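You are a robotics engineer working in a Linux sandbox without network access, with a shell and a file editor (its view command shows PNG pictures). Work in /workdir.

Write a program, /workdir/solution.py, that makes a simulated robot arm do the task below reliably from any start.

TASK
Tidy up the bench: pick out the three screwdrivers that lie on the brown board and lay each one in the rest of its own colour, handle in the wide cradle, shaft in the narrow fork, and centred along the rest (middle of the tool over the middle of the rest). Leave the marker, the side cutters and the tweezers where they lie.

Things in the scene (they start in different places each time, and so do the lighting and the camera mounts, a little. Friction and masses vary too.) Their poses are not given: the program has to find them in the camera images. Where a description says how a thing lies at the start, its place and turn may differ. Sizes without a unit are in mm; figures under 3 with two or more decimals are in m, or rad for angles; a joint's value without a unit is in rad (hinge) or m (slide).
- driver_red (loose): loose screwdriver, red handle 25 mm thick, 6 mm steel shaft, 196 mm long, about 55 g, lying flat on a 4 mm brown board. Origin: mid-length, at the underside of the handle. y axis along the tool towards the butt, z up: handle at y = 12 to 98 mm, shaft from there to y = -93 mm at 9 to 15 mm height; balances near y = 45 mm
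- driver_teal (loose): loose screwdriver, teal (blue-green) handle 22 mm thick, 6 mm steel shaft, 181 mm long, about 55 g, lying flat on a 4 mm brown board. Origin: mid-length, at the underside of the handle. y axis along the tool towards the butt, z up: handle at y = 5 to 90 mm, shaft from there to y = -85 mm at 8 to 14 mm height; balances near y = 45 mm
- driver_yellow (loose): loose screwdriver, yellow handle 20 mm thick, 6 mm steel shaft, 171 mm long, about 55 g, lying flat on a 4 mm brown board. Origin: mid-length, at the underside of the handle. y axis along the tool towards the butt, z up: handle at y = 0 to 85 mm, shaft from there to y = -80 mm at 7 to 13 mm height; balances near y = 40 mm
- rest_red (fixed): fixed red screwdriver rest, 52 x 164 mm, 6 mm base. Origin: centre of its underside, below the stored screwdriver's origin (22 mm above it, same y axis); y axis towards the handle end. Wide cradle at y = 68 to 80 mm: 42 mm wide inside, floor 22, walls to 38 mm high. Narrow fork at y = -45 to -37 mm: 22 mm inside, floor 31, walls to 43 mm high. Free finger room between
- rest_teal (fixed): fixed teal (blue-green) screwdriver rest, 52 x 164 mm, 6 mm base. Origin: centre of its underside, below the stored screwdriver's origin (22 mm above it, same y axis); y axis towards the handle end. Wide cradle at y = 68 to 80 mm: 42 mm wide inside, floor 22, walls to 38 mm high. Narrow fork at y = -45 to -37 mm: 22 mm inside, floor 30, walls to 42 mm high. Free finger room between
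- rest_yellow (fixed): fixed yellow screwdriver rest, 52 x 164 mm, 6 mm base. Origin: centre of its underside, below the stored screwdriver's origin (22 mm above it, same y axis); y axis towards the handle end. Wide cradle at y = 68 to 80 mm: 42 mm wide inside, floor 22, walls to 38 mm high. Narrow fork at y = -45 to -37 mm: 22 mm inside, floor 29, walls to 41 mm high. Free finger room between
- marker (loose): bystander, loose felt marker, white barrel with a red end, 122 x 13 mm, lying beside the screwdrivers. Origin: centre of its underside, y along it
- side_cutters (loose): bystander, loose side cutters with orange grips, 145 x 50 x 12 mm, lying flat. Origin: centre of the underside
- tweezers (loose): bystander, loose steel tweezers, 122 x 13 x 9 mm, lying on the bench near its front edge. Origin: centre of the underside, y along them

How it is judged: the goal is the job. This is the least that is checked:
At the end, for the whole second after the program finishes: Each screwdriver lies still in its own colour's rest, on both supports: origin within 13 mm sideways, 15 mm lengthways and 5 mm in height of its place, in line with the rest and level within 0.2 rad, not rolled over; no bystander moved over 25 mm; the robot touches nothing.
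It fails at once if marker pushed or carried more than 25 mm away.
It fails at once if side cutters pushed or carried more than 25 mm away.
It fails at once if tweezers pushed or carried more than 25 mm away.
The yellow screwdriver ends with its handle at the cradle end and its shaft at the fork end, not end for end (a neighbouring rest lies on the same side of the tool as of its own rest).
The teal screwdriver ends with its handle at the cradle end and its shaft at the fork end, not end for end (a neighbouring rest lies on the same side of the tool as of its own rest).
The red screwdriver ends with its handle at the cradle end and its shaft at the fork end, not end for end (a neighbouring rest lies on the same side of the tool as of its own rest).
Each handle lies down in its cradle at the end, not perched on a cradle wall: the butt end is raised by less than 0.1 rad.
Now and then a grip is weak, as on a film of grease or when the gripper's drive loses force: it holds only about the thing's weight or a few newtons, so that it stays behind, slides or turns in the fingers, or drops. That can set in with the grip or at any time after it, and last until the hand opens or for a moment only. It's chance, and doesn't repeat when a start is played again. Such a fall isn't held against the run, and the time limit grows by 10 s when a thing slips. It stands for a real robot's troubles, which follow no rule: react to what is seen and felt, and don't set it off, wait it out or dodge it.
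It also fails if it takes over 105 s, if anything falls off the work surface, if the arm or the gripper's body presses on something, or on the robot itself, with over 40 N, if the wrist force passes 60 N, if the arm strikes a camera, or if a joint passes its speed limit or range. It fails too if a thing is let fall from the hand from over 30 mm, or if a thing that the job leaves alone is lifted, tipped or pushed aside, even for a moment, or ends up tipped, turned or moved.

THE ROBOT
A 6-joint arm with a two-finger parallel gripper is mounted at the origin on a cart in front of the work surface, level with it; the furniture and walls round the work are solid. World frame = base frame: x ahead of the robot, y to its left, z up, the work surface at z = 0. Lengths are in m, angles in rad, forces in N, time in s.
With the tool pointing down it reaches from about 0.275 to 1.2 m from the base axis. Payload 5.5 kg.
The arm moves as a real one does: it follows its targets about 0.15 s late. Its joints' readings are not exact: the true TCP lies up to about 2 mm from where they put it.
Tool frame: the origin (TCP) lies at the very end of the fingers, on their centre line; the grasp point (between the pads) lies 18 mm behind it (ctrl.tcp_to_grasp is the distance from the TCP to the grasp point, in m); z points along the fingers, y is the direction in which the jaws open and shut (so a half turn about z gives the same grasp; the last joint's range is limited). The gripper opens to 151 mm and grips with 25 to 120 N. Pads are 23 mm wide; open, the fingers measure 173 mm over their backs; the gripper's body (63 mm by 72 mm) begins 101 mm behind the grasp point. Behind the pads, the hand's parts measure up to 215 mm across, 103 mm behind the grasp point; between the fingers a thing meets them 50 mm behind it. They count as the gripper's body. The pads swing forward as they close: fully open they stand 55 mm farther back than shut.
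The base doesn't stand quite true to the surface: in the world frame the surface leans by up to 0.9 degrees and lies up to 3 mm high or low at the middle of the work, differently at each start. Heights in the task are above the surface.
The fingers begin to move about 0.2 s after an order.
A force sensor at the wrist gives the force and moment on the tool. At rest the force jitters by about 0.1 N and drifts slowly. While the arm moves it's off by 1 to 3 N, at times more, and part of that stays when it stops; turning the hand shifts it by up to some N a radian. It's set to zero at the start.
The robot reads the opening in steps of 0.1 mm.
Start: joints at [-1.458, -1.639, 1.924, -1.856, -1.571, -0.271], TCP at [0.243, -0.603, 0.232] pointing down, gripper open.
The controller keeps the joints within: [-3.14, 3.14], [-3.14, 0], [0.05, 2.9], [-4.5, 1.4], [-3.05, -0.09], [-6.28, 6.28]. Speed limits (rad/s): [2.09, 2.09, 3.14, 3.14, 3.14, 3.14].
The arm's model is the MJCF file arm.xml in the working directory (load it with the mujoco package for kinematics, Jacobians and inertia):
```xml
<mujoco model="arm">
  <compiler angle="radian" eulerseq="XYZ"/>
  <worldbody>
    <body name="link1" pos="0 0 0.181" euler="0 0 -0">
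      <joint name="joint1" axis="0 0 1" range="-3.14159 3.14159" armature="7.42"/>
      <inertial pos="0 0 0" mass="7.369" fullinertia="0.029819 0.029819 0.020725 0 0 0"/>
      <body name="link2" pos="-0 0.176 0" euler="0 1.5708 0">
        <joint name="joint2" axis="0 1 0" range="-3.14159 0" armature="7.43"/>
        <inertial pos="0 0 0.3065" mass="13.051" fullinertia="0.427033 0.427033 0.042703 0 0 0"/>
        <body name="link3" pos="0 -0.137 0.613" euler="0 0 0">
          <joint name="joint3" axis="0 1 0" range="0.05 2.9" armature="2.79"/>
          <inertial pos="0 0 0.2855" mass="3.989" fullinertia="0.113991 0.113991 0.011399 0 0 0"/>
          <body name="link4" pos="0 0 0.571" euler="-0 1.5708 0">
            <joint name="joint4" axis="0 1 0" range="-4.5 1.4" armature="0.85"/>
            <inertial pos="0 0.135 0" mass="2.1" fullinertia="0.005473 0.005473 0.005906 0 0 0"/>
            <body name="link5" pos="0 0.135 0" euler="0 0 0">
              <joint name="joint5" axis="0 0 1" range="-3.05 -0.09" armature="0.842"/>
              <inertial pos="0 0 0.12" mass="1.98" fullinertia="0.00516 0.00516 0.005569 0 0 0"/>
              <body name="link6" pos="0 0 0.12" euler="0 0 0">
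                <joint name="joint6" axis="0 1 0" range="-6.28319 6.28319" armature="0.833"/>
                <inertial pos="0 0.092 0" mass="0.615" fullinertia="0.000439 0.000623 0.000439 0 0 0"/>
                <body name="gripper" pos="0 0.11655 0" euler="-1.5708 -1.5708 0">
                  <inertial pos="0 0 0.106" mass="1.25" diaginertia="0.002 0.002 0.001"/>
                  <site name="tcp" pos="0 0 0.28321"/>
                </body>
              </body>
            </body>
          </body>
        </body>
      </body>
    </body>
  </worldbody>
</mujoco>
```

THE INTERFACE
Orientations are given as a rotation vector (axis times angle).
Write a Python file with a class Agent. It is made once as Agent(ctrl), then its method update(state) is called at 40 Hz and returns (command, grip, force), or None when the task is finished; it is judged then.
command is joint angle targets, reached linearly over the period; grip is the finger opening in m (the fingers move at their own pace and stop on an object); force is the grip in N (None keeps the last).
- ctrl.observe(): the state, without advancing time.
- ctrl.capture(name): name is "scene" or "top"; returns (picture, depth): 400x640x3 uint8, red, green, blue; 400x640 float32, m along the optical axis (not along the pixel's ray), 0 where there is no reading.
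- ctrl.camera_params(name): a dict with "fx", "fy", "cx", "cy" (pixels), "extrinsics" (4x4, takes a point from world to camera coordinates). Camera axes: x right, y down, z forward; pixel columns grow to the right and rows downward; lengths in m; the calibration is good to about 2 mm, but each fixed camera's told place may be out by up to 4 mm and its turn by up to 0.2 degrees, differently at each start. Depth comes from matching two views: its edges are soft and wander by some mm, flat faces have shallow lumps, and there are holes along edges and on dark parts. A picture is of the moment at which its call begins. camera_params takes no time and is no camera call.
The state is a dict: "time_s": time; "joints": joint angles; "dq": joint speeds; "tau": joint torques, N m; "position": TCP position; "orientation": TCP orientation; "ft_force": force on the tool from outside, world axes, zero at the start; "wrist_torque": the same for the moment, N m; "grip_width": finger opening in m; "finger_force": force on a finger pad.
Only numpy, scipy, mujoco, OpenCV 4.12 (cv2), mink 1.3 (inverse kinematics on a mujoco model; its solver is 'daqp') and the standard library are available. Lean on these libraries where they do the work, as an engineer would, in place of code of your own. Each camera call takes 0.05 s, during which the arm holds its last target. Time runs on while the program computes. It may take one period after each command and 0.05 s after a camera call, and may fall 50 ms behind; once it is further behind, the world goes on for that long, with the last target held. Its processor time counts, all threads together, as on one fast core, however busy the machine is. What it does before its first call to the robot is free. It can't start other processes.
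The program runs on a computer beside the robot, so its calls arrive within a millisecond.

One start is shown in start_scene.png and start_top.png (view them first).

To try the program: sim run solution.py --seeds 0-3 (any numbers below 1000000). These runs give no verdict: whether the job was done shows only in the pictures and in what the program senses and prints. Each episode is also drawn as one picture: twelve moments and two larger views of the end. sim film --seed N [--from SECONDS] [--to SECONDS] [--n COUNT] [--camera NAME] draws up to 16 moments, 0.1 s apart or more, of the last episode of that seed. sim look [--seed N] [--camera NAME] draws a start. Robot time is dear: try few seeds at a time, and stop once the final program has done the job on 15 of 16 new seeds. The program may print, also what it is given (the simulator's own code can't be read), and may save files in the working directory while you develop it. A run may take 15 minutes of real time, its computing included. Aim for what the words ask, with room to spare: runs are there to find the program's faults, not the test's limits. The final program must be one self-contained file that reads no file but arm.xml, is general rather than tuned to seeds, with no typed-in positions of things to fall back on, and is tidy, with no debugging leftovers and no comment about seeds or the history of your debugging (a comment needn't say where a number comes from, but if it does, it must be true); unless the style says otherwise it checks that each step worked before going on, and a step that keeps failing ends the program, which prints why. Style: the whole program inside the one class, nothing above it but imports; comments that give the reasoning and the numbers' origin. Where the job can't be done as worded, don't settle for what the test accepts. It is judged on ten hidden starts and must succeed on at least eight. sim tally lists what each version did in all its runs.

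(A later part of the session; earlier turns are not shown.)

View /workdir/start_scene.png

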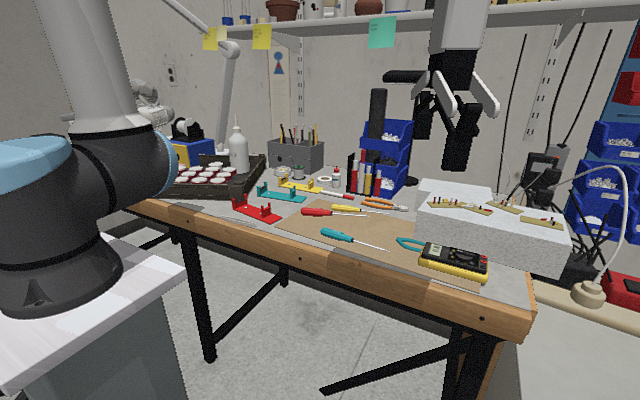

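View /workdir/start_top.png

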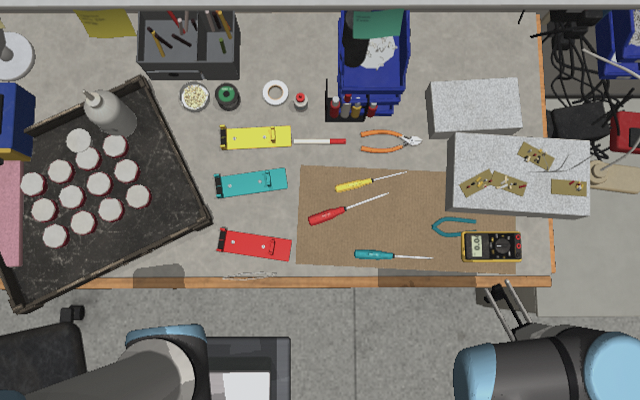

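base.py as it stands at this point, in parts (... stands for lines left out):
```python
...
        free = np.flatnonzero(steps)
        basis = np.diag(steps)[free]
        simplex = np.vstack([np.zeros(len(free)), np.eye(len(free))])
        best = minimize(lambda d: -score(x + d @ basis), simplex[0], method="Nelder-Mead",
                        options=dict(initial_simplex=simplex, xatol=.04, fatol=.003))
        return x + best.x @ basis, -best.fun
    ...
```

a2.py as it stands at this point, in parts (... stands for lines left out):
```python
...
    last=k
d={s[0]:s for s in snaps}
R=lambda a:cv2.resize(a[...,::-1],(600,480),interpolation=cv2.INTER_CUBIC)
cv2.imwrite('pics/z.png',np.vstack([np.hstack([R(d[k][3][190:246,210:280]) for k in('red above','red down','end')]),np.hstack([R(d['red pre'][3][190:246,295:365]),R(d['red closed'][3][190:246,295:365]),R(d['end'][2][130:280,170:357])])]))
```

```bash
cd /workdir; cat > solution.py <<'E'
from collections import namedtuple

import cv2
import mink
import mujoco
import numpy as np
from scipy.ndimage import map_coordinates
from scipy.optimize import minimize
from scipy.spatial import KDTree
from scipy.spatial.transform import Rotation


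class Agent:
    """Lays three screwdrivers in the rests of their own colours.

    Each round: look from the start pose (the arm hides nothing there), grip one
    handle at its balance point, carry it low to its rest, line it up under the
    top camera, lower it until it is felt to land, let go, and look again. A tool
    counts as done only when it is seen in place, so one that slipped, fell or
    was knocked is simply picked up again from wherever it lies.

    A pose is (x, y, height above the bench, yaw, pitch). A tool's pose is that
    of the balance point on its axis, heading for the butt; a rest's is that of
    its origin, heading for the cradle; the hand's is that of the TCP, heading
    the same way as the tool it holds. Units: m, rad, N, s.
    """

    class Setback(Exception):
        """A step went wrong; another try may mend it."""

    class Stuck(Exception):
        """The job cannot go on."""

    # Sizes from the task: handle radius, then places along the tool's y axis.
    Tool = namedtuple("Tool", "radius butt neck balance")
    TOOLS = {"red": Tool(.0125, .098, .012, .045),
             "teal": Tool(.011, .090, .005, .045),
             "yellow": Tool(.010, .085, .000, .040)}
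    BOARD, BASE, SEAT = .004, .006, .022  # tops of board, rest base, cradle floor
    CRADLE_Y, FORK_Y = .074, -.041        # middles of the two supports
    PAD, FINGER = .023, .011              # pad width; thickness = (173 - 151 mm) / 2
    DT = .025
    TIME_LIMIT, SLIP_BONUS = 105., 10.

    COLLAR = .003   # the dark collar's middle lies this far beyond the handle (from pictures)
    CARRY = .058    # underside of a carried handle: 11 mm over a stored red one, no more, as it may fall
    TRAVEL = .11    # TCP of the empty hand: well over the rests and the tools on them
    TIP_GAP = .0015  # fingertips over the floor: a deep grip leaves most room to slide
    GRIP_FORCE, SOFT_FORCE = 40., 25.
    BUMP = 15.      # well above the few N that the sensor is off by while moving
    TRIES = 5       # per tool
    ROUND_TIME = 14.  # a round takes at least this long

    def __init__(self, ctrl):
        self.ctrl = ctrl
        self.kinematics = mink.Configuration(mujoco.MjModel.from_xml_path("arm.xml"))
        self.tcp_task = mink.FrameTask("tcp", "site", position_cost=1., orientation_cost=1.)
        self.limits = [mink.ConfigurationLimit(self.kinematics.model)]
        self.state = ctrl.observe()
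        self.joints = np.array(self.state["joints"])
        self.grip, self.force = self.state["grip_width"], self.GRIP_FORCE
        self.cameras, self.rests, self.tools = {}, {}, {}
        self.offset = np.zeros(5)  # a pose as the top camera sees it + offset = the same for the arm
        self.touched = False       # whether the offset's height has been found by touch
        self.held_width = None     # opening on the tool in hand, None while there is none
        self.slips = 0
        self.job = self.run()

    def update(self, state):
        """The job is a generator that yields once per control period."""
        self.state = state
        try:
            next(self.job)
        except StopIteration:
            return None
        except self.Stuck as reason:
            self.say(f"giving up: {reason}")
            return None
        return self.joints.copy(), self.grip, self.force

    def say(self, text):
        print(f"{self.state['time_s']:5.1f} s  {text}")

    # ------------------------------------------------------------------ the job

    def run(self):
        self.survey()
        # Farthest rest first, so that no tool is carried over one already stored.
        order = sorted(self.TOOLS, key=lambda colour: -self.rests[colour][0])
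        tries = dict.fromkeys(order, 0)
        colour = None
        while todo := [c for c in order if not self.is_stored(c)]:
            # Stay with a tool until it is stored: if it fell, it may lie on top of another.
            if colour not in todo:
                colour = todo[0]
            tries[colour] += 1
            if tries[colour] > self.TRIES:
                raise self.Stuck(f"{colour} is not in its rest after {self.TRIES} tries")
            if self.state["time_s"] + self.ROUND_TIME > self.TIME_LIMIT + self.SLIP_BONUS * self.slips:
                raise self.Stuck(f"no time left for {', '.join(todo)}")
            try:
                yield from self.transfer(colour)
            except self.Setback as reason:
                self.say(f"{colour}: {reason}")
            yield from self.withdraw()
            self.find_tools(self.look("top"), self.look("scene"))
        self.say("all three screwdrivers are seen in their rests")

    def transfer(self, colour):
        if self.tools[colour] is None:
            raise self.Setback("not to be seen")
        grasp, opening = self.plan_grasp(colour)
        grasp = yield from self.pick(grasp, opening)
        # Where the TCP sits on the tool: along it from the balance point, and below its axis.
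        along, _, above = self.frame(grasp) @ (grasp - self.offset - self.tools[colour])[:3]
        hold = np.array([along, 0., above])
        try:
            yield from self.lift(colour, hold)
            yield from self.carry(colour, hold)
            yield from self.place(colour, hold)
        except self.Setback:
            if self.held_width is not None:
                yield from self.put_back(grasp)
            raise

    def pick(self, grasp, opening):
        """Grips the handle; returns the hand's pose."""
        self.grip, self.force = opening, self.GRIP_FORCE
        yield from self.move(self.at_height(grasp + self.offset, self.TRAVEL))
        # Before the first touch the cameras give the height only to some 8 mm.
        margin = .002 if self.touched else .009
        clear = grasp[2] + self.offset[2] + .025
        yield from self.move(self.at_height(self.hand, clear), speed=.25)
        if (yield from self.lower(grasp[2] + self.offset[2] + margin, .02, 4.)):
            raise self.Setback("a finger met something beside the handle")
        if not self.touched:
            if not (yield from self.lower(self.BOARD - .02, .005, 2.)):
                raise self.Stuck("the board is not where the cameras put it")
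            self.offset[2] = self.hand[2] + self.swing(opening) - self.BOARD
            self.touched = True
        yield from self.move(self.at_height(self.hand, grasp[2] + self.offset[2]), speed=.02)
        yield from self.settle()
        # Closing by steps (60 mm/s) lets the first pad nudge the tool instead of striking it.
        while self.grip > 0:
            self.grip = max(0., self.grip - .06 * self.DT)
            yield
        yield from self.wait(.25)
        width = self.state["grip_width"]
        if not .013 < width < .029:  # the handles are 20 to 25 mm and the pads give a little
            raise self.Setback(f"closed to {width * 1e3:.0f} mm, which is no handle")
        self.held_width = width
        return self.hand.copy()

    def lift(self, colour, hold):
        """Lifts the tool, and checks the grip while the tool can still go straight back."""
        pose = self.tools[colour].copy()
        # The lower end of a sloping tool must come clear before the tool is levelled.
        pose[2] = max(self.CARRY + self.TOOLS[colour].radius, pose[2] + .02 + .1 * abs(pose[4]))
        yield from self.move(self.hand_for(pose, hold))
        pose[4] = 0
        yield from self.move(self.hand_for(pose, hold))
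        yield from self.settle()
        # A sound grip keeps its width to 0.1 mm and its force to about 1 N.
        if (abs(self.state["grip_width"] - self.held_width) > .0006
                or self.state["finger_force"] < self.GRIP_FORCE / 2
                or self.has_turned(self.look("scene"), colour, pose)):
            self.slips += 1
            raise self.Setback("the grip slipped on lifting")

    def carry(self, colour, hold):
        goal = self.hand_for(self.stored_pose(colour, self.CARRY), hold)
        yield from self.move(goal, speed=.25, via=self.plan_route(colour, self.hand, goal))

    def place(self, colour, hold):
        for _ in range(2):
            drop = yield from self.line_up(colour, hold)
            hover = self.hand.copy()
            seat = hover[2] - drop
            # The walls stand 12 mm or more over the floors, so a landing within
            # 6 mm of the seat is on a floor.
            if not (yield from self.lower(seat + .006, .025, 4.)):
                yield from self.lower(seat - .004, .007, 1.5)
                yield from self.release()
                return
            yield from self.move(hover)
        raise self.Setback("it will not go down into its rest")

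    def line_up(self, colour, hold):
        """Steers the held tool over its seat by sight; returns how far down the seat is.

        The fork leaves 8 mm of play and the camera may be out by as much, but tool
        and rest are measured by the same camera, so its error cancels. So does
        whatever the tool has slid or turned in the fingers.
        """
        rest, goal = self.rests[colour], self.stored_pose(colour, self.CARRY)
        for step in range(3):
            yield from self.settle()
            seen = self.find_held(self.look("top"), self.look("scene"), colour, goal)
            if seen is None:
                raise self.Setback("not seen in the hand over its rest")
            # The jaws centre the tool, so a sideways gap between the two is the camera's error.
            side = self.frame(self.hand)[1]
            gap = (self.hand - self.offset - seen)[:3] @ side
            self.offset[:2] += gap * side[:2]
            hold = self.frame(seen) @ (self.hand - self.offset - seen)[:3]
            # Pitch is measured to about 0.02 rad; less than 0.05 evens out on landing.
            if abs(seen[4]) < .05:
                seen[4] = 0
            hand = self.hand_for(goal, hold)
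            hand[3:] = self.hand[3:] + (goal - seen)[3:]
            pad_edge = self.frame(rest)[0] @ (hand - self.offset - rest)[:3] + self.PAD / 2
            # The cradle begins at y = 68 mm; a steeper hand would lean over the clutter.
            if pad_edge > .065 or abs(hand[4]) > .35:
                self.slips += 1
                raise self.Setback("it sits too far askew in the hand")
            change = hand - self.hand
            yield from self.move(hand)
            if np.hypot(*change[:2]) < .002 and max(abs(change[3:])) < .02:
                break
        return self.CARRY - self.SEAT

    def put_back(self, grasp):
        """Returns a badly held tool to where it was picked up, for a fresh grip."""
        yield from self.move(self.at_height(self.hand, max(self.hand[2], grasp[2] + .02, self.CARRY)), guard=False)
        yield from self.move(self.at_height(grasp, self.hand[2]), speed=.25)
        # In a soft grip a tool that hangs askew is pressed level again by the floor.
        self.force = self.SOFT_FORCE
        yield from self.lower(grasp[2] + .012, .025, 10.)
        yield from self.lower(grasp[2], .01, 10.)
        yield from self.release()

    def release(self):
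        # 8 mm each side frees the tool and keeps the fingers off its neighbours.
        self.held_width = None
        self.grip = self.state["grip_width"] + .016
        yield from self.wait(.5)

    def withdraw(self):
        """Goes back to the start pose, out of both cameras' way."""
        if self.held_width is not None or self.grip < self.state["grip_width"] - .002:
            # Something may still be in the fingers: it is not to be dropped from up here.
            self.held_width = None
            yield from self.lower(self.BOARD + self.TIP_GAP + self.offset[2], .015, 4.)
            yield from self.release()
        yield from self.move(self.at_height(self.hand, max(self.hand[2], self.TRAVEL)), guard=False)
        yield from self.move(self.home, guard=False)
        yield from self.settle()

    # ----------------------------------------------------------------- planning

    def stored_pose(self, colour, underside=SEAT):
        tool, rest = self.TOOLS[colour], self.rests[colour]
        return self.at_height(self.shifted(rest, [tool.balance, 0, 0]), underside + tool.radius)

    def hand_for(self, tool_pose, hold):
        return self.shifted(tool_pose, hold) + self.offset

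    def misfit(self, colour, pose):
        """A tool's distance from its place: lengthways, sideways at the cradle and at the fork."""
        along, side, _ = self.frame(self.rests[colour]) @ (pose - self.stored_pose(colour))[:3]
        turn = self.wrap(pose[3] - self.rests[colour][3])
        levers = np.array([self.CRADLE_Y, self.FORK_Y]) - self.TOOLS[colour].balance
        return np.r_[along, side + levers * turn]

    def is_stored(self, colour):
        """With 7 mm or less to either side both ends are between the walls (8 mm of play
        at least), so they cannot be perched on them. Lengthways: under half the 15 mm allowed."""
        pose = self.tools[colour]
        return pose is not None and max(abs(self.misfit(colour, pose))) < .007

    def fixtures(self, colour):
        """Points on top of the rests' supports and of the other tools."""
        points = []
        for rest in self.rests.values():
            for ys, inside, outside, floor, wall in (((.068, .074, .080), .021, .026, .022, .038),
                                                     ((-.045, -.037), .011, .016, .031, .043)):
                xs = np.r_[np.linspace(-inside, inside, 9), -outside, outside]
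                points += [self.shifted(rest, [y, x, floor if abs(x) < inside else wall])[:3]
                           for y in ys for x in xs]
        for other, pose in self.tools.items():
            if other != colour and pose is not None:
                tool = self.TOOLS[other]
                for y in np.linspace(-tool.butt, tool.butt, 40):
                    r = tool.radius if y > tool.neck else .003
                    points += [self.shifted(pose, [y - tool.balance, x, r])[:3] for x in (-r, 0, r)]
        return np.array(points)

    def plan_grasp(self, colour):
        """The grip nearest the balance point with room for the fingers; returns pose and opening."""
        tool, pose = self.TOOLS[colour], self.tools[colour]
        fixtures = self.fixtures(colour)
        options = []
        for along in np.arange(-.018, .031, .006):
            grasp = self.shifted(pose, [along, 0, self.TIP_GAP - tool.radius])
            floor = self.BASE if self.on_rests(grasp[None, :3], .03)[0] else self.BOARD
            grasp[2] = max(grasp[2], floor + self.TIP_GAP + self.PAD / 2 * abs(pose[4]))
            level = np.r_[grasp[:4], 0]
            for play in (.012, .009, .006, .004):
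                half = tool.radius + play

                def room(points):
                    a, s, _ = abs(self.frame(level) @ (points - grasp[:3]).T)
                    a -= self.PAD / 2 + .02 * abs(pose[4])
                    s -= half + self.FINGER
                    return np.min(np.maximum(a, s), initial=1.)

                bystanders = room(self.clutter)
                clear = min(bystanders, room(fixtures[fixtures[:, 2] > grasp[2] - .002]))
                # The same position error eats into the play inside and the room outside.
                merit = min(clear, play, .008) + .1 * play - .15 * abs(along)
                if bystanders > .002:
                    options.append((merit, grasp, 2 * half))
        if not options:
            raise self.Stuck(f"{colour} cannot be gripped without touching something that must stay")
        return max(options, key=lambda option: option[0])[1:]

    def plan_route(self, colour, start, goal):
        """The corner of a route on which a fall would do least harm.

        Coming within 5 cm of a bystander counts five times as much as of a rest or a tool.
        """
        tool = self.TOOLS[colour]
        hazards = ((KDTree(self.clutter[:, :2]), 1.), (KDTree(self.fixtures(colour)[:, :2]), .2))
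        stations = np.linspace(-tool.butt, tool.butt, 7) - tool.balance

        def cost(via):
            path = self.curve(start, via, goal, np.linspace(0, 1, 25)[:, None]) - self.offset
            swept = path[:, None, :2] + stations[:, None] * self.frame(path)[:, None, 0, :2]
            risk = sum(weight * np.clip(1 - tree.query(swept)[0] / .05, 0, 1).mean(1) for tree, weight in hazards)
            return np.linalg.norm(np.diff(path[:, :2], axis=0), axis=1) @ (risk[1:] + .05)

        shares = np.linspace(0, 1, 5)
        return min((start + (goal - start) * [a, b, .5, .5, .5] for a in shares for b in shares), key=cost)

    def on_rests(self, points, margin):
        """Which points lie over a rest's 52 x 164 mm base, widened by the margin."""
        inside = np.zeros(len(points), bool)
        for rest in self.rests.values():
            along, side, _ = abs(self.frame(rest) @ (points - rest[:3]).T)
            inside |= (along < .082 + margin) & (side < .026 + margin)
        return inside

    # ------------------------------------------------------------------- motion

    def command(self, hand):
        """Sets the joint targets for a hand pose given on the bench, which leans a little."""
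        plane = self.cameras["top"]["plane"]
        position = hand[:3] + [0, 0, plane @ [hand[0], hand[1], 1]]
        along, side, up = self.frame(hand)
        lean = Rotation.from_rotvec([plane[1], -plane[0], 0]).as_matrix()
        # Of the two equal ways to face, this one is near the start pose for tools heading left.
        rotation = mink.SO3.from_matrix(lean @ np.c_[-along, side, -up])
        self.tcp_task.set_target(mink.SE3.from_rotation_and_translation(rotation, position))
        self.kinematics.update(self.joints)
        for _ in range(2):
            step = mink.solve_ik(self.kinematics, [self.tcp_task], 1., "daqp", damping=1e-6, limits=self.limits)
            self.kinematics.integrate_inplace(step, 1.)
        self.joints, self.hand = self.kinematics.q.copy(), hand.copy()

    def measured_hand(self):
        x, y, z = self.state["position"]
        heading = -Rotation.from_rotvec(self.state["orientation"]).as_matrix()[:, 0]
        return np.array([x, y, z - self.cameras["top"]["plane"] @ [x, y, 1], np.arctan2(heading[1], heading[0]), 0])

    def tick(self):
        """Lets one period pass, minding the tool in hand."""
        yield
        if self.held_width is not None and self.state["grip_width"] < .002:
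            self.held_width = None
            self.slips += 1
            raise self.Setback("slipped out of the fingers")

    def wait(self, seconds):
        for _ in range(round(seconds / self.DT)):
            yield from self.tick()

    def settle(self):
        """Waits out the arm's 0.15 s lag, twice over."""
        yield from self.wait(.3)

    def move(self, goal, speed=.6, via=None, guard=True):
        """A minimum-jerk move, straight or bent towards a corner; gentler with a tool in hand."""
        start, start_force = self.hand.copy(), np.array(self.state["ft_force"])

        def path(s):
            return start + s * (goal - start) if via is None else self.curve(start, via, goal, s)

        # Go by arc length, so that a bent route is taken at an even pace.
        knots = np.linspace(0, 1, 50)
        arc = np.r_[0, np.cumsum(np.linalg.norm(np.diff(path(knots[:, None]), axis=0) * [1, 1, 1, .2, .3], axis=1))]
        # Minimum jerk peaks at 1.875 d/T in speed and 5.77 d/T^2 in acceleration.
        acceleration = 1.5 if self.held_width is None else .5
        steps = int(max(1.875 * arc[-1] / speed, np.sqrt(5.77 * arc[-1] / acceleration)) / self.DT) + 1
        for t in np.arange(1, steps + 1) / steps:
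            self.command(path(np.interp(t ** 3 * (10 - 15 * t + 6 * t * t) * arc[-1], arc, knots)))
            yield from self.tick()
            if guard and np.linalg.norm(self.state["ft_force"] - start_force) > self.BUMP:
                self.command(np.r_[self.measured_hand()[:3], self.hand[3:]])
                raise self.Setback("bumped into something")

    def lower(self, height, speed, threshold):
        """Goes down to a height; stops early and returns True if something is felt."""
        # The sensor's zero shifts with each move, so it is taken afresh.
        yield from self.wait(.2)
        zero = 0.
        for _ in range(4):
            yield from self.tick()
            zero += self.state["ft_force"][2] / 4
        lag = 6  # periods until the arm has caught up with its last target
        while lag:
            if self.hand[2] > height:
                self.command(self.at_height(self.hand, max(height, self.hand[2] - speed * self.DT)))
            else:
                lag -= 1
            yield from self.tick()
            if self.state["ft_force"][2] - zero > threshold:
                # The targets run ahead of the arm; pulling back past it for a moment takes the push out.
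                contact = self.measured_hand()[2]
                self.command(self.at_height(self.hand, contact + speed * .15))
                yield from self.wait(2 * self.DT)
                self.command(self.at_height(self.hand, contact))
                return True
        return False

    @staticmethod
    def swing(opening):
        """How far the fingertips stand back from the TCP: an 80 mm link gives the stated 55 mm at 151 mm."""
        return .08 - np.sqrt(.08 ** 2 - (opening / 2) ** 2)

    # ----------------------------------------------------------------- geometry

    @staticmethod
    def frame(pose):
        """Rows: the pose's along, side and up directions (for one pose or many)."""
        cy, sy, cp, sp = np.cos(pose[..., 3]), np.sin(pose[..., 3]), np.cos(pose[..., 4]), np.sin(pose[..., 4])
        rows = np.stack([cy * cp, sy * cp, sp, -sy, cy, 0 * cy, -cy * sp, -sy * sp, cp], -1)
        return rows.reshape(*cy.shape, 3, 3)

    def shifted(self, pose, local):
        return np.concatenate([pose[..., :3] + np.asarray(local) @ self.frame(pose), pose[..., 3:]], -1)

    @staticmethod
    def at_height(pose, height):
        return np.r_[pose[:2], height, pose[3:]]

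    @staticmethod
    def wrap(angle):
        return (angle + np.pi) % (2 * np.pi) - np.pi

    @staticmethod
    def curve(start, via, goal, s):
        """A cubic Bezier curve with both inner points at the corner."""
        return (1 - s) ** 3 * start + 3 * s * (1 - s) * via + s ** 3 * goal

    def near_home(self, pose):
        """The same pose with its yaw within half a turn of the start, inside the last joint's range."""
        return np.r_[pose[:3], self.home[3] + self.wrap(pose[3] - self.home[3]), pose[4]]

    @staticmethod
    def refine(score, start, steps):
        """Climbs a score from a nearby guess; a step of 0 holds that number fixed."""
        basis = np.diag(steps)[np.flatnonzero(steps)]
        simplex = np.vstack([np.zeros(len(basis)), np.eye(len(basis))])
        best = minimize(lambda d: -score(start + d @ basis), simplex[0], method="Nelder-Mead",
                        options=dict(initial_simplex=simplex, xatol=.05, fatol=.003))
        return start + best.x @ basis, -best.fun

    # ------------------------------------------------------------------ cameras

    def survey(self):
        """The first look: bench, rests, tools and everything that is to be left alone."""
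        top, scene = self.set_up_camera("top"), self.set_up_camera("scene")
        self.home = self.measured_hand()
        self.hand = self.home.copy()
        for colour, tool in self.TOOLS.items():
            self.rests[colour] = self.find_rest(top, colour)
            self.tools[colour] = self.search(top, colour, self.BOARD + tool.radius)
            if self.tools[colour] is None:
                raise self.Stuck(f"the {colour} screwdriver is not to be seen")
        self.register(scene)
        self.clutter = self.find_clutter(top)

    def set_up_camera(self, name):
        """Depth is lumpy by several mm, so it serves only for the bench's plane and for tall things."""
        camera = dict(self.ctrl.camera_params(name))
        image, depth = self.ctrl.capture(name)
        extrinsics = np.asarray(camera["extrinsics"])
        camera.update(rotation=extrinsics[:3, :3], eye=-extrinsics[:3, :3].T @ extrinsics[:3, 3], shift=np.zeros(3))
        v, u = np.indices(depth.shape)
        cloud = camera["eye"] + self.rays(camera, u, v) * depth[..., None]
        hsv = cv2.cvtColor(image, cv2.COLOR_RGB2HSV)
        # Bare bench: grey, near z = 0, and ahead of the cart (the arm's reach begins at 0.275 m).
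        bare = (depth > 0) & (abs(cloud[..., 2]) < .02) & (cloud[..., 0] > .275) & (hsv[..., 1] < 60) & (hsv[..., 2] > 70)
        if bare.sum() < 1000:
            raise self.Stuck(f"the {name} camera does not see the bench")
        terms, z = np.c_[cloud[bare][:, :2], np.ones(bare.sum())], cloud[bare][:, 2]
        keep = np.ones(len(z), bool)
        for _ in range(5):
            plane = np.linalg.lstsq(terms[keep], z[keep], rcond=None)[0]
            keep = abs(terms @ plane - z) < .006
        height = np.where(depth > 0, cloud[..., 2] - cloud[..., :2] @ plane[:2] - plane[2], 0)
        camera.update(plane=plane, grey=np.median(image[bare], 0), height=cv2.medianBlur(height.astype(np.float32), 5))
        self.cameras[name] = camera
        return self.features(camera, image)

    def look(self, name):
        return self.features(self.cameras[name], self.ctrl.capture(name)[0])

    @staticmethod
    def features(camera, image):
        """Soft colour masks and brightness, with the bench's grey as 1 to cancel the lighting."""
        r, g, b = cv2.split((image / camera["grey"]).astype(np.float32))
        bright, white = np.maximum(np.maximum(r, g), b), np.minimum(np.minimum(r, g), b)

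        def mask(excess, middle):
            return np.clip((excess / (bright + .05) - middle) / .25 + .5, 0, 1)

        # Each middle lies between the colour's own excess (red 0.65, teal 0.55,
        # yellow 0.45 in the pictures) and that of the brown board (0.16 at most).
        return dict(camera=camera, bright=bright, white=white, red=mask(r - np.maximum(g, b), .38),
                    teal=mask(np.minimum(g, b) - r, .25), yellow=mask(np.minimum(r, g) - b, .30))

    @staticmethod
    def rays(camera, u, v):
        x, y = (u - camera["cx"]) / camera["fx"], (v - camera["cy"]) / camera["fy"]
        return np.stack([x, y, np.ones_like(x)], -1) @ camera["rotation"]

    def unproject(self, camera, u, v, height):
        """Where the pixels' rays pass at a height above the bench."""
        rays, normal = self.rays(camera, u, v), np.r_[-camera["plane"][:2], 1]
        reach = (camera["plane"][2] + height - normal @ camera["eye"]) / (rays @ normal)
        points = camera["eye"] + rays * reach[..., None]
        points[..., 2] = height
        return points

    @staticmethod
    def project(camera, points):
        points = points + camera["shift"]
        points[..., 2] += points[..., :2] @ camera["plane"][:2] + camera["plane"][2]
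        x, y, z = np.moveaxis((points - camera["eye"]) @ camera["rotation"].T, -1, 0)
        return camera["fx"] * x / z + camera["cx"], camera["fy"] * y / z + camera["cy"]

    def sample(self, view, feature, points):
        u, v = self.project(view["camera"], points)
        return map_coordinates(view[feature], [v, u], order=1, mode="nearest")

    def register(self, scene):
        """Shifts the scene camera to agree with the top one on the three tools."""
        camera = scene["camera"]

        def score(shift):
            camera["shift"] = shift
            return sum(self.tool_score(scene, colour, pose) for colour, pose in self.tools.items())

        # Both cameras' stated errors add up to some 15 mm across the line of sight.
        grid = np.arange(-.015, .016, .003)
        guess = max((np.array([a, b, 0]) @ camera["rotation"] for a in grid for b in grid), key=score)
        best, _ = self.refine(lambda s: score(s) - 200 * s @ s, guess, [.002, .002, .002])
        camera["shift"] = best

    # ------------------------------------------------------------ finding things

    def find_rest(self, top, colour):
        camera = top["camera"]
        mask = cv2.morphologyEx((top[colour] > .5).astype(np.uint8), cv2.MORPH_CLOSE, np.ones((5, 5), np.uint8))
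        # At 2.3 mm a pixel, a 17 pixel disc fits in a rest (52 mm) but in no handle.
        mask = cv2.morphologyEx(mask, cv2.MORPH_OPEN, cv2.getStructuringElement(cv2.MORPH_ELLIPSE, (17, 17)))
        count, labels = cv2.connectedComponents(mask)
        found = [(None, .6)]  # a true fit scores about 0.9
        for label in range(1, count):
            v, u = np.nonzero(labels == label)
            if abs(np.median(camera["height"][v, u])) > .025:
                continue
            points = self.unproject(camera, u, v, self.BASE)[:, :2]
            centre = points.mean(0)
            axis = np.linalg.svd(points - centre, full_matrices=False)[2][0]
            for heading in (axis, -axis):
                # The cradle's dark lining takes 14 mm off that end of the blob.
                guess = np.r_[centre + .007 * heading, 0, np.arctan2(heading[1], heading[0]), 0]
                found.append(self.refine(lambda p: self.rest_score(top, colour, p), guess, [.003, .003, 0, .03, 0]))
        pose = max(found, key=lambda fit: fit[1])[0]
        if pose is None:
            raise self.Stuck(f"the {colour} rest is not to be seen")
        return self.near_home(pose)

    def rest_score(self, top, colour, pose):
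        """Colour just inside and none just outside the base's three free edges; a dark cradle."""
        def at(feature, along, side, height=.004):
            local = np.stack(np.broadcast_arrays(along, side, height), -1)
            return self.sample(top, feature, pose[:3] + local @ self.frame(pose)).mean()

        d = np.array([[.001], [.003]])
        along, side = np.linspace(-.078, .055, 24), np.linspace(-.02, .02, 8)
        edges = at(colour, d - .082, side) - at(colour, -d - .082, side)
        edges += sum(at(colour, along, s * (.026 - d)) - at(colour, along, s * (.026 + d)) for s in (-1, 1))
        lining = 1 - at("bright", self.CRADLE_Y + np.array([[-.003], [0], [.003]]), .8 * side, self.SEAT)
        return edges / 3 + .3 * lining

    def tool_terms(self, view, colour, pose):
        """How well each part of a tool shows at a pose (or many), each from 0 or less to 1."""
        tool, along = self.TOOLS[colour], self.frame(pose)[..., 0, :]
        across = np.cross(along, pose[..., :3] - view["camera"]["eye"])
        across /= np.linalg.norm(across, axis=-1, keepdims=True)

        def at(feature, xs, ys):
            xs, ys = np.array(xs)[:, None, None], np.array(ys)[:, None] - tool.balance
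            return self.sample(view, feature, pose[..., None, None, :3] + xs * across[..., None, None, :]
                               + ys * along[..., None, None, :])

        # The shaft is whiter than both its flanks, which the 13 mm marker is not.
        white = at("white", [-.0055, -.001, .001, .0055], np.linspace(.01 - tool.butt, tool.neck - .01, 16))
        shaft = np.tanh(2 * (white[..., 1:3, :].mean(-2) - white[..., ::3, :].max(-2))).mean(-1)
        r = tool.radius
        tint = at(colour, [-r - .002, .003 - r, 0, r - .003, r + .002],
                  np.linspace(tool.neck + .025, tool.butt - .005, 8)).mean(-1)
        end = at(colour, [-.004, .004], [tool.butt - .002, tool.butt + .002]).mean(-2)
        neck = at("bright", [0], tool.neck - self.COLLAR + np.array([-.006, 0, .006]))[..., 0, :]
        return dict(shaft=shaft, handle=tint[..., 1:4].mean(-1), beside=tint[..., ::4].mean(-1),
                    butt=end[..., 0] - end[..., 1], collar=np.tanh(neck[..., ::2].mean(-1) - neck[..., 1]))

    def tool_score(self, view, colour, pose, held=False):
        """The hand hides a held handle; shaft and collar then tell the pose."""
        t = self.tool_terms(view, colour, pose)
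        return t["shaft"] + .5 * t["collar"] + (0 if held else t["handle"] - .5 * t["beside"] + .2 * t["butt"])

    @staticmethod
    def thin_white(view):
        return cv2.morphologyEx(view["white"], cv2.MORPH_TOPHAT, np.ones((5, 5), np.uint8))

    def search(self, top, colour, height):
        """Finds a tool anywhere on the bench, taken as level at the given height; None if there is none."""
        camera, tool = top["camera"], self.TOOLS[colour]
        tinted, thin = top[colour] > .5, self.thin_white(top) > .2
        # The collar lies where the handle's colour and a thin white line come together.
        near = [cv2.dilate(m.astype(np.uint8), np.ones((7, 7), np.uint8)) > 0 for m in (tinted, thin)]
        v, u = np.nonzero(near[0] & near[1] & (abs(camera["height"]) < .05))
        # Try every heading from there, by a cheap vote of pixels (44 of them are 100 mm).
        angles = np.radians(np.arange(0, 360, 2))
        votes = np.zeros((len(u), len(angles)), np.uint8)
        for mask, reaches in ((tinted, (3, 8, 14, 28, 34)), (thin, (-3, -8, -14, -20, -26, -32))):
            padded = np.pad(mask, 40)
            for reach in reaches:
                dv, du = (np.rint(reach * f(angles)).astype(int) + 40 for f in (np.sin, np.cos))
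                votes += padded[v[:, None] + dv, u[:, None] + du]
        i, j = np.nonzero(votes >= 8)
        if not len(i):
            return None
        collars = self.unproject(camera, u[i], v[i], height)
        heading = self.unproject(camera, u[i] + np.cos(angles[j]), v[i] + np.sin(angles[j]), height) - collars
        poses = np.c_[collars, np.arctan2(heading[:, 1], heading[:, 0]), np.zeros(len(i))]
        poses = self.shifted(poses, [tool.balance - tool.neck + self.COLLAR, 0, 0])
        guess = poses[np.argmax(self.tool_score(top, colour, poses))]
        pose, _ = self.refine(lambda p: self.tool_score(top, colour, p), guess, [.001, .001, 0, .01, 0])
        terms = self.tool_terms(top, colour, pose)  # in plain view: shaft 0.7 or more, handle 0.85 or more
        return self.near_home(pose) if terms["shaft"] > .3 and terms["handle"] > .5 else None

    def triangulate(self, top, scene, colour, pose, heights, held=False):
        """Of all the poses that look like this one from the top, the one the scene camera agrees with."""
        tool, camera = self.TOOLS[colour], top["camera"]
        to_collar = tool.neck - self.COLLAR - tool.balance
        ends = np.array([self.shifted(pose, [to_collar - y, 0, 0])[:3] for y in (0, .08)])
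        u, v = self.project(camera, ends)
        height, rise = (a.ravel() for a in np.meshgrid(heights, np.arange(-.04, .041, .002)))
        collars = self.unproject(camera, u[:1].repeat(len(height)), v[:1].repeat(len(height)), height)
        axis = collars - self.unproject(camera, u[1:].repeat(len(height)), v[1:].repeat(len(height)), height - rise)
        poses = np.c_[collars, np.arctan2(axis[:, 1], axis[:, 0]), np.arctan2(rise, np.hypot(*axis.T[:2]))]
        poses = self.shifted(poses, [-to_collar, 0, 0])

        def score(p):  # where the views leave it open, level is the likelier
            return self.tool_score(top, colour, p, held) + self.tool_score(scene, colour, p, held) - .5 * abs(p[..., 4])

        return self.near_home(self.refine(score, poses[np.argmax(score(poses))], [.001, .001, .001, .01, .01])[0])

    def find_tools(self, top, scene):
        for colour, tool in self.TOOLS.items():
            self.tools[colour] = pose = self.search(top, colour, self.SEAT + tool.radius)
            if pose is None or self.is_stored(colour):
                continue
            pose = self.triangulate(top, scene, colour, pose, np.arange(.008, .066, .002))
            # Flat on the floor, the height is known better than two cameras can measure it.
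            flat = self.BOARD + tool.radius
            if pose[2] < flat + .004 and abs(pose[4]) < .05:
                pose = self.search(top, colour, flat)
            self.tools[colour] = pose

    def find_held(self, top, scene, colour, expected):
        """The pose of the tool in the hand, which should be near the expected one; None if it is not."""
        along, side, turn = (a.ravel() for a in np.meshgrid(
            np.arange(-.024, .025, .002), np.arange(-.014, .015, .002), np.arange(-.16, .17, .02)))
        poses = np.tile(expected, (len(turn), 1))
        poses[:, :3] += np.c_[along, side] @ self.frame(expected)[:2]
        poses[:, 3] += turn
        guess = poses[np.argmax(self.tool_score(top, colour, poses, True))]
        guess, _ = self.refine(lambda p: self.tool_score(top, colour, p, True), guess, [.001, .001, 0, .01, 0])
        pose = self.triangulate(top, scene, colour, guess, expected[2] + np.arange(-.026, .02, .002), True)
        terms = self.tool_terms(top, colour, pose)
        return pose if terms["shaft"] > .3 and terms["collar"] > .1 else None

    def has_turned(self, scene, colour, expected):
        """Whether the scene camera sees the lifted tool hang clearly out of level."""
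        rise, pitch = (a.ravel() for a in np.meshgrid(np.arange(-.015, .008, .0015), np.arange(-1.2, 1.2, .025)))
        poses = np.tile(expected, (len(rise), 1))
        poses[:, 2] += rise
        poses[:, 4] = pitch
        scores = self.tool_score(scene, colour, poses)
        return scores[abs(pitch) > .2].max() > scores[abs(pitch) <= .2].max() + .2

    def find_clutter(self, top):
        """Points of all that is neither bench, board, rest nor screwdriver."""
        camera = top["camera"]
        # The board's saturation is 0.3 and the cutters' 0.6; the marker is half as bright again as the bench.
        odd = (top["white"] < .55 * top["bright"]) | (top["white"] > 1.3) | (self.thin_white(top) > .25)
        v, u = np.nonzero((odd & (camera["height"] > -.015)) | (camera["height"] > .03))
        points = self.unproject(camera, u, v, np.clip(camera["height"][v, u], .008, None))
        keep = ~self.on_rests(points, .005)
        for colour, tool in self.TOOLS.items():
            pose = self.tools[colour]
            along, side, _ = self.frame(pose) @ (points - pose[:3]).T
            keep &= (abs(along + tool.balance) > tool.butt + .008) | (abs(side) > tool.radius + .008)
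        return points[keep]
E
cat > t2.py <<'E'
from v import *
from solution import Agent
import time
np.set_printoptions(precision=4,suppress=True,linewidth=160)
class C:
    def __init__(s,d): s.d=d
    def capture(s,n): return s.d[n][0]
    def observe(s): return s.d['state']
    def camera_params(s,n): return s.d[n+'_p']
out=[];A=[]
for d in D:
    a=Agent(C(d)); t0=time.time(); a.survey(); t1=time.time(); A.append(a)
    T=dict(a.tools); top,sc=a.look('top'),a.look('scene'); a.find_tools(top,sc)
    print('t',t1-t0,time.time()-t1,a.cameras['scene']['shift'])
    im=cv2.resize(d['top'][0][0][...,::-1],None,fx=3,fy=3,interpolation=cv2.INTER_CUBIC)
    def dot(P,col=(255,0,255),r=2):
        for u,v in zip(*a.project(top['camera'],np.array(P))): cv2.circle(im,(int(u*3+1.5),int(v*3+1.5)),r,col,-1)
    dot(a.clutter,(255,0,0),1)
    for c,t in a.TOOLS.items():
        p=T[c]; g,o=a.plan_grasp(c)
        print(c,p,a.triangulate(top,sc,c,p,np.arange(.008,.066,.002))-p,(a.tools[c]-p).round(4),(g-p)[:3],o,a.has_turned(sc,c,p),round(float(a.tool_score(sc,c,p)),2))
        dot([a.shifted(p,[y-t.balance,0,0])[:3] for y in (t.butt,t.neck-.003,-t.butt,t.balance)])
        s=a.at_height(p,.06); G=a.stored_pose(c,.058); v=a.plan_route(c,s,G)
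        dot(a.curve(s,v,G,np.linspace(0,1,25)[:,None])[:,:3]*[1,1,.3],(0,255,0))
    out.append(im[300:840,570:1400])
cv2.imwrite('pics/z.png',np.vstack([np.hstack(out[i:i+2]) for i in range(0,8,2)]))
log,snaps,cams,found=pickle.load(open(sorted(glob.glob('data/e*'))[-1],'rb'))
a=[a for a in A if np.allclose(a.cameras['top']['extrinsics'],cams['top']['extrinsics'])][0]
for tag,st,ti,si in snaps:
    top,sc=a.features(a.cameras['top'],ti),a.features(a.cameras['scene'],si)
    if 'above' in tag:
        c=tag.split()[0]; t0=time.time(); e=a.stored_pose(c,.064); p=a.find_held(top,sc,c,e); print(tag,p-e,time.time()-t0,a.tool_terms(top,c,p),a.tool_terms(sc,c,p))
    if tag=='end':
        a.find_tools(top,sc)
        for c in a.TOOLS: print(c,a.misfit(c,a.tools[c]),a.triangulate(top,sc,c,a.tools[c],np.arange(.008,.066,.002))-a.stored_pose(c),a.tool_terms(top,c,a.tools[c]))
E
python t2.py | sed 's/np.float[0-9]*//g'
```

View /workdir/pics/z.png

```text
t 0.3813900947570801 0.361675500869751 [ 0.0085 -0.003  -0.0033]
red [ 0.5075 -0.3617  0.0165  1.6943  0.    ] [ 0.0001  0.0003 -0.0008 -0.0014 -0.01  ] [0. 0. 0. 0. 0.] [ 0.     0.    -0.011] 0.049 False 2.0
teal [ 0.4375 -0.3424  0.015   1.9421  0.    ] [ 0.0001  0.      0.0004 -0.0002  0.0047] [0. 0. 0. 0. 0.] [ 0.      0.     -0.0095] 0.046 False 2.03
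yellow [ 0.5575 -0.3029  0.014   1.9166  0.    ] [-0.     -0.     -0.0002  0.001  -0.0021] [0. 0. 0. 0. 0.] [ 0.      0.     -0.0085] 0.044 False 1.51
t 0.35496044158935547 0.33428049087524414 [-0.0015  0.0051 -0.0015]
red [ 0.4295 -0.3022  0.0165  1.4017  0.    ] [-0.0003  0.0001  0.0005  0.0042  0.0058] [0. 0. 0. 0. 0.] [ 0.     0.    -0.011] 0.049 False 1.98
teal [ 0.576  -0.317   0.015   1.6219  0.    ] [ 0.0003  0.0003 -0.0001 -0.0034  0.0033] [0. 0. 0. 0. 0.] [ 0.      0.     -0.0095] 0.046 False 1.71
yellow [ 0.5289 -0.3958  0.014   1.6773  0.    ] [ 0.0004 -0.0005 -0.001   0.0012 -0.0003] [0. 0. 0. 0. 0.] [ 0.      0.     -0.0085] 0.044 False 1.89
t 0.360321044921875 0.35163021087646484 [-0.0002  0.0057  0.0006]
red [ 0.4287 -0.3583  0.0165  1.5353  0.    ] [-0.0001  0.0006  0.0002  0.0008 -0.0085] [0. 0. 0. 0. 0.] [ 0.     0.    -0.011] 0.049 False 1.92
teal [ 0.565  -0.3442  0.015   1.7191  0.    ] [ 0.0001 -0.0002  0.0001 -0.0006  0.0009] [0. 0. 0. 0. 0.] [ 0.      0.     -0.0095] 0.046 False 1.72
yellow [ 0.5055 -0.3362  0.014   1.778   0.    ] [ 0.0002 -0.0005 -0.0007  0.0007 -0.0055] [0. 0. 0. 0. 0.] [ 0.      0.     -0.0085] 0.044 False 1.84
t 0.3720231056213379 0.36768269538879395 [ 0.002   0.0019 -0.0046]
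red [ 0.5199 -0.3479  0.0165  1.4937  0.    ] [-0.      0.      0.     -0.0013 -0.0074] [0. 0. 0. 0. 0.] [ 0.     0.    -0.011] 0.049 False 1.83
teal [ 0.5891 -0.3349  0.015   1.4649  0.    ] [-0.      0.      0.0007  0.001   0.0054] [0. 0. 0. 0. 0.] [ 0.      0.     -0.0095] 0.046 False 1.58
yellow [ 0.4628 -0.3224  0.014   1.6407  0.    ] [ 0.0001 -0.0001 -0.0008 -0.0001 -0.0042] [0. 0. 0. 0. 0.] [ 0.      0.     -0.0085] 0.044 False 1.68
t 0.3587799072265625 0.3334648609161377 [ 0.0074  0.0051 -0.0002]
red [ 0.5168 -0.3862  0.0165  1.5999  0.    ] [ 0.0001  0.     -0.0002 -0.0006  0.0013] [0. 0. 0. 0. 0.] [ 0.     0.    -0.011] 0.049 False 1.95
teal [ 0.5686 -0.3199  0.015   1.7373  0.    ] [-0.0002  0.0001  0.0002  0.0001  0.0007] [0. 0. 0. 0. 0.] [ 0.      0.     -0.0095] 0.046 False 1.49
yellow [ 0.429  -0.3938  0.014   1.2611  0.    ] [-0.0001 -0.0001 -0.0001  0.0057 -0.0008] [0. 0. 0. 0. 0.] [ 0.      0.     -0.0085] 0.044 False 1.8
t 0.35037827491760254 0.3178977966308594 [0.0052 0.0022 0.0001]
red [ 0.5195 -0.3165  0.0165  1.5014  0.    ] [ 0.0001  0.0003 -0.0007 -0.0007 -0.0035] [0. 0. 0. 0. 0.] [ 0.     0.    -0.011] 0.049 False 1.84
teal [ 0.5818 -0.3036  0.015   1.5413  0.    ] [-0.      0.      0.0001 -0.0001 -0.0039] [0. 0. 0. 0. 0.] [ 0.      0.     -0.0095] 0.046 False 1.59
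yellow [ 0.4303 -0.4243  0.014   1.2702  0.    ] [-0.     -0.0004 -0.0003 -0.0014 -0.0088] [0. 0. 0. 0. 0.] [ 0.      0.     -0.0085] 0.044 False 1.73
t 0.3567690849304199 0.3233511447906494 [ 0.0028  0.0045 -0.0008]
red [ 0.5722 -0.2913  0.0165  1.8348  0.    ] [ 0.0002 -0.0003 -0.0005 -0.0015 -0.007 ] [0. 0. 0. 0. 0.] [ 0.     0.    -0.011] 0.049 False 1.63
teal [ 0.4359 -0.3308  0.015   1.3167  0.    ] [-0.0004  0.0006  0.0019  0.0071  0.0139] [0. 0. 0. 0. 0.] [ 0.      0.     -0.0095] 0.046 False 1.76
yellow [ 0.5152 -0.3658  0.014   1.3967  0.    ] [-0.0003  0.     -0.0005  0.0066 -0.0028] [0. 0. 0. 0. 0.] [ 0.      0.     -0.0085] 0.044 False 1.82
t 0.34810328483581543 0.36348533630371094 [ 0.0071  0.005  -0.0061]
red [ 0.5478 -0.3848  0.0165  1.7384  0.    ] [ 0.0002  0.     -0.0009  0.0002 -0.0011] [0. 0. 0. 0. 0.] [ 0.     0.    -0.011] 0.049 False 1.7
teal [ 0.4173 -0.3979  0.015   1.3411  0.    ] [-0.0003  0.0004  0.0004  0.0072  0.0057] [0. 0. 0. 0. 0.] [ 0.      0.     -0.0095] 0.046 False 1.8
yellow [ 0.4784 -0.3668  0.014   1.3749  0.    ] [ 0.0001  0.0002 -0.0004 -0.0014 -0.0076] [0. 0. 0. 0. 0.] [ 0.      0.     -0.0085] 0.044 False 1.67
red above [-0.0035  0.0026 -0.0068  0.0183 -0.0156] 0.17425274848937988 {'shaft': (0.8615757), 'handle': (0.13268192), 'beside': (0.0), 'butt': (0.0), 'collar': (0.58977747)} {'shaft': (0.5299639), 'handle': (0.3986381), 'beside': (0.09916308), 'butt': (0.036110163), 'collar': (0.24183318)}
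teal above [-0.0046  0.0003  0.0042  0.0189  0.049 ] 0.12057757377624512 {'shaft': (0.8528458), 'handle': (0.25627777), 'beside': (0.1525527), 'butt': (0.0), 'collar': (0.5519961)} {'shaft': (0.3131147), 'handle': (0.3649864), 'beside': (0.19391568), 'butt': (0.17802897), 'collar': (0.38866305)}
yellow above [-0.0017  0.0023 -0.0023 -0.0096 -0.0005] 0.1485426425933838 {'shaft': (0.72348034), 'handle': (0.16957562), 'beside': (0.066387676), 'butt': (0.0), 'collar': (0.6773389)} {'shaft': (0.42225486), 'handle': (0.35925975), 'beside': (0.016444359), 'butt': (0.14268339), 'collar': (0.22297786)}
red [0.0003 0.0025 0.0022] [-0.003   0.0021 -0.0013 -0.0005  0.0005] {'shaft': (0.84117246), 'handle': (0.92745113), 'beside': (0.51257586), 'butt': (0.9978894), 'collar': (0.7658234)}
teal [-0.0002  0.0031  0.0029] [-0.0031  0.001  -0.0014  0.0049 -0.0016] {'shaft': (0.8933594), 'handle': (0.99176365), 'beside': (0.664931), 'butt': (0.96271616), 'collar': (0.7385778)}
yellow [0.0002 0.0025 0.0033] [-0.0023  0.0011 -0.0026 -0.0107 -0.0265] {'shaft': (0.7909373), 'handle': (0.9354291), 'beside': (0.68181384), 'butt': (0.96061826), 'collar': (0.75259227)}
```

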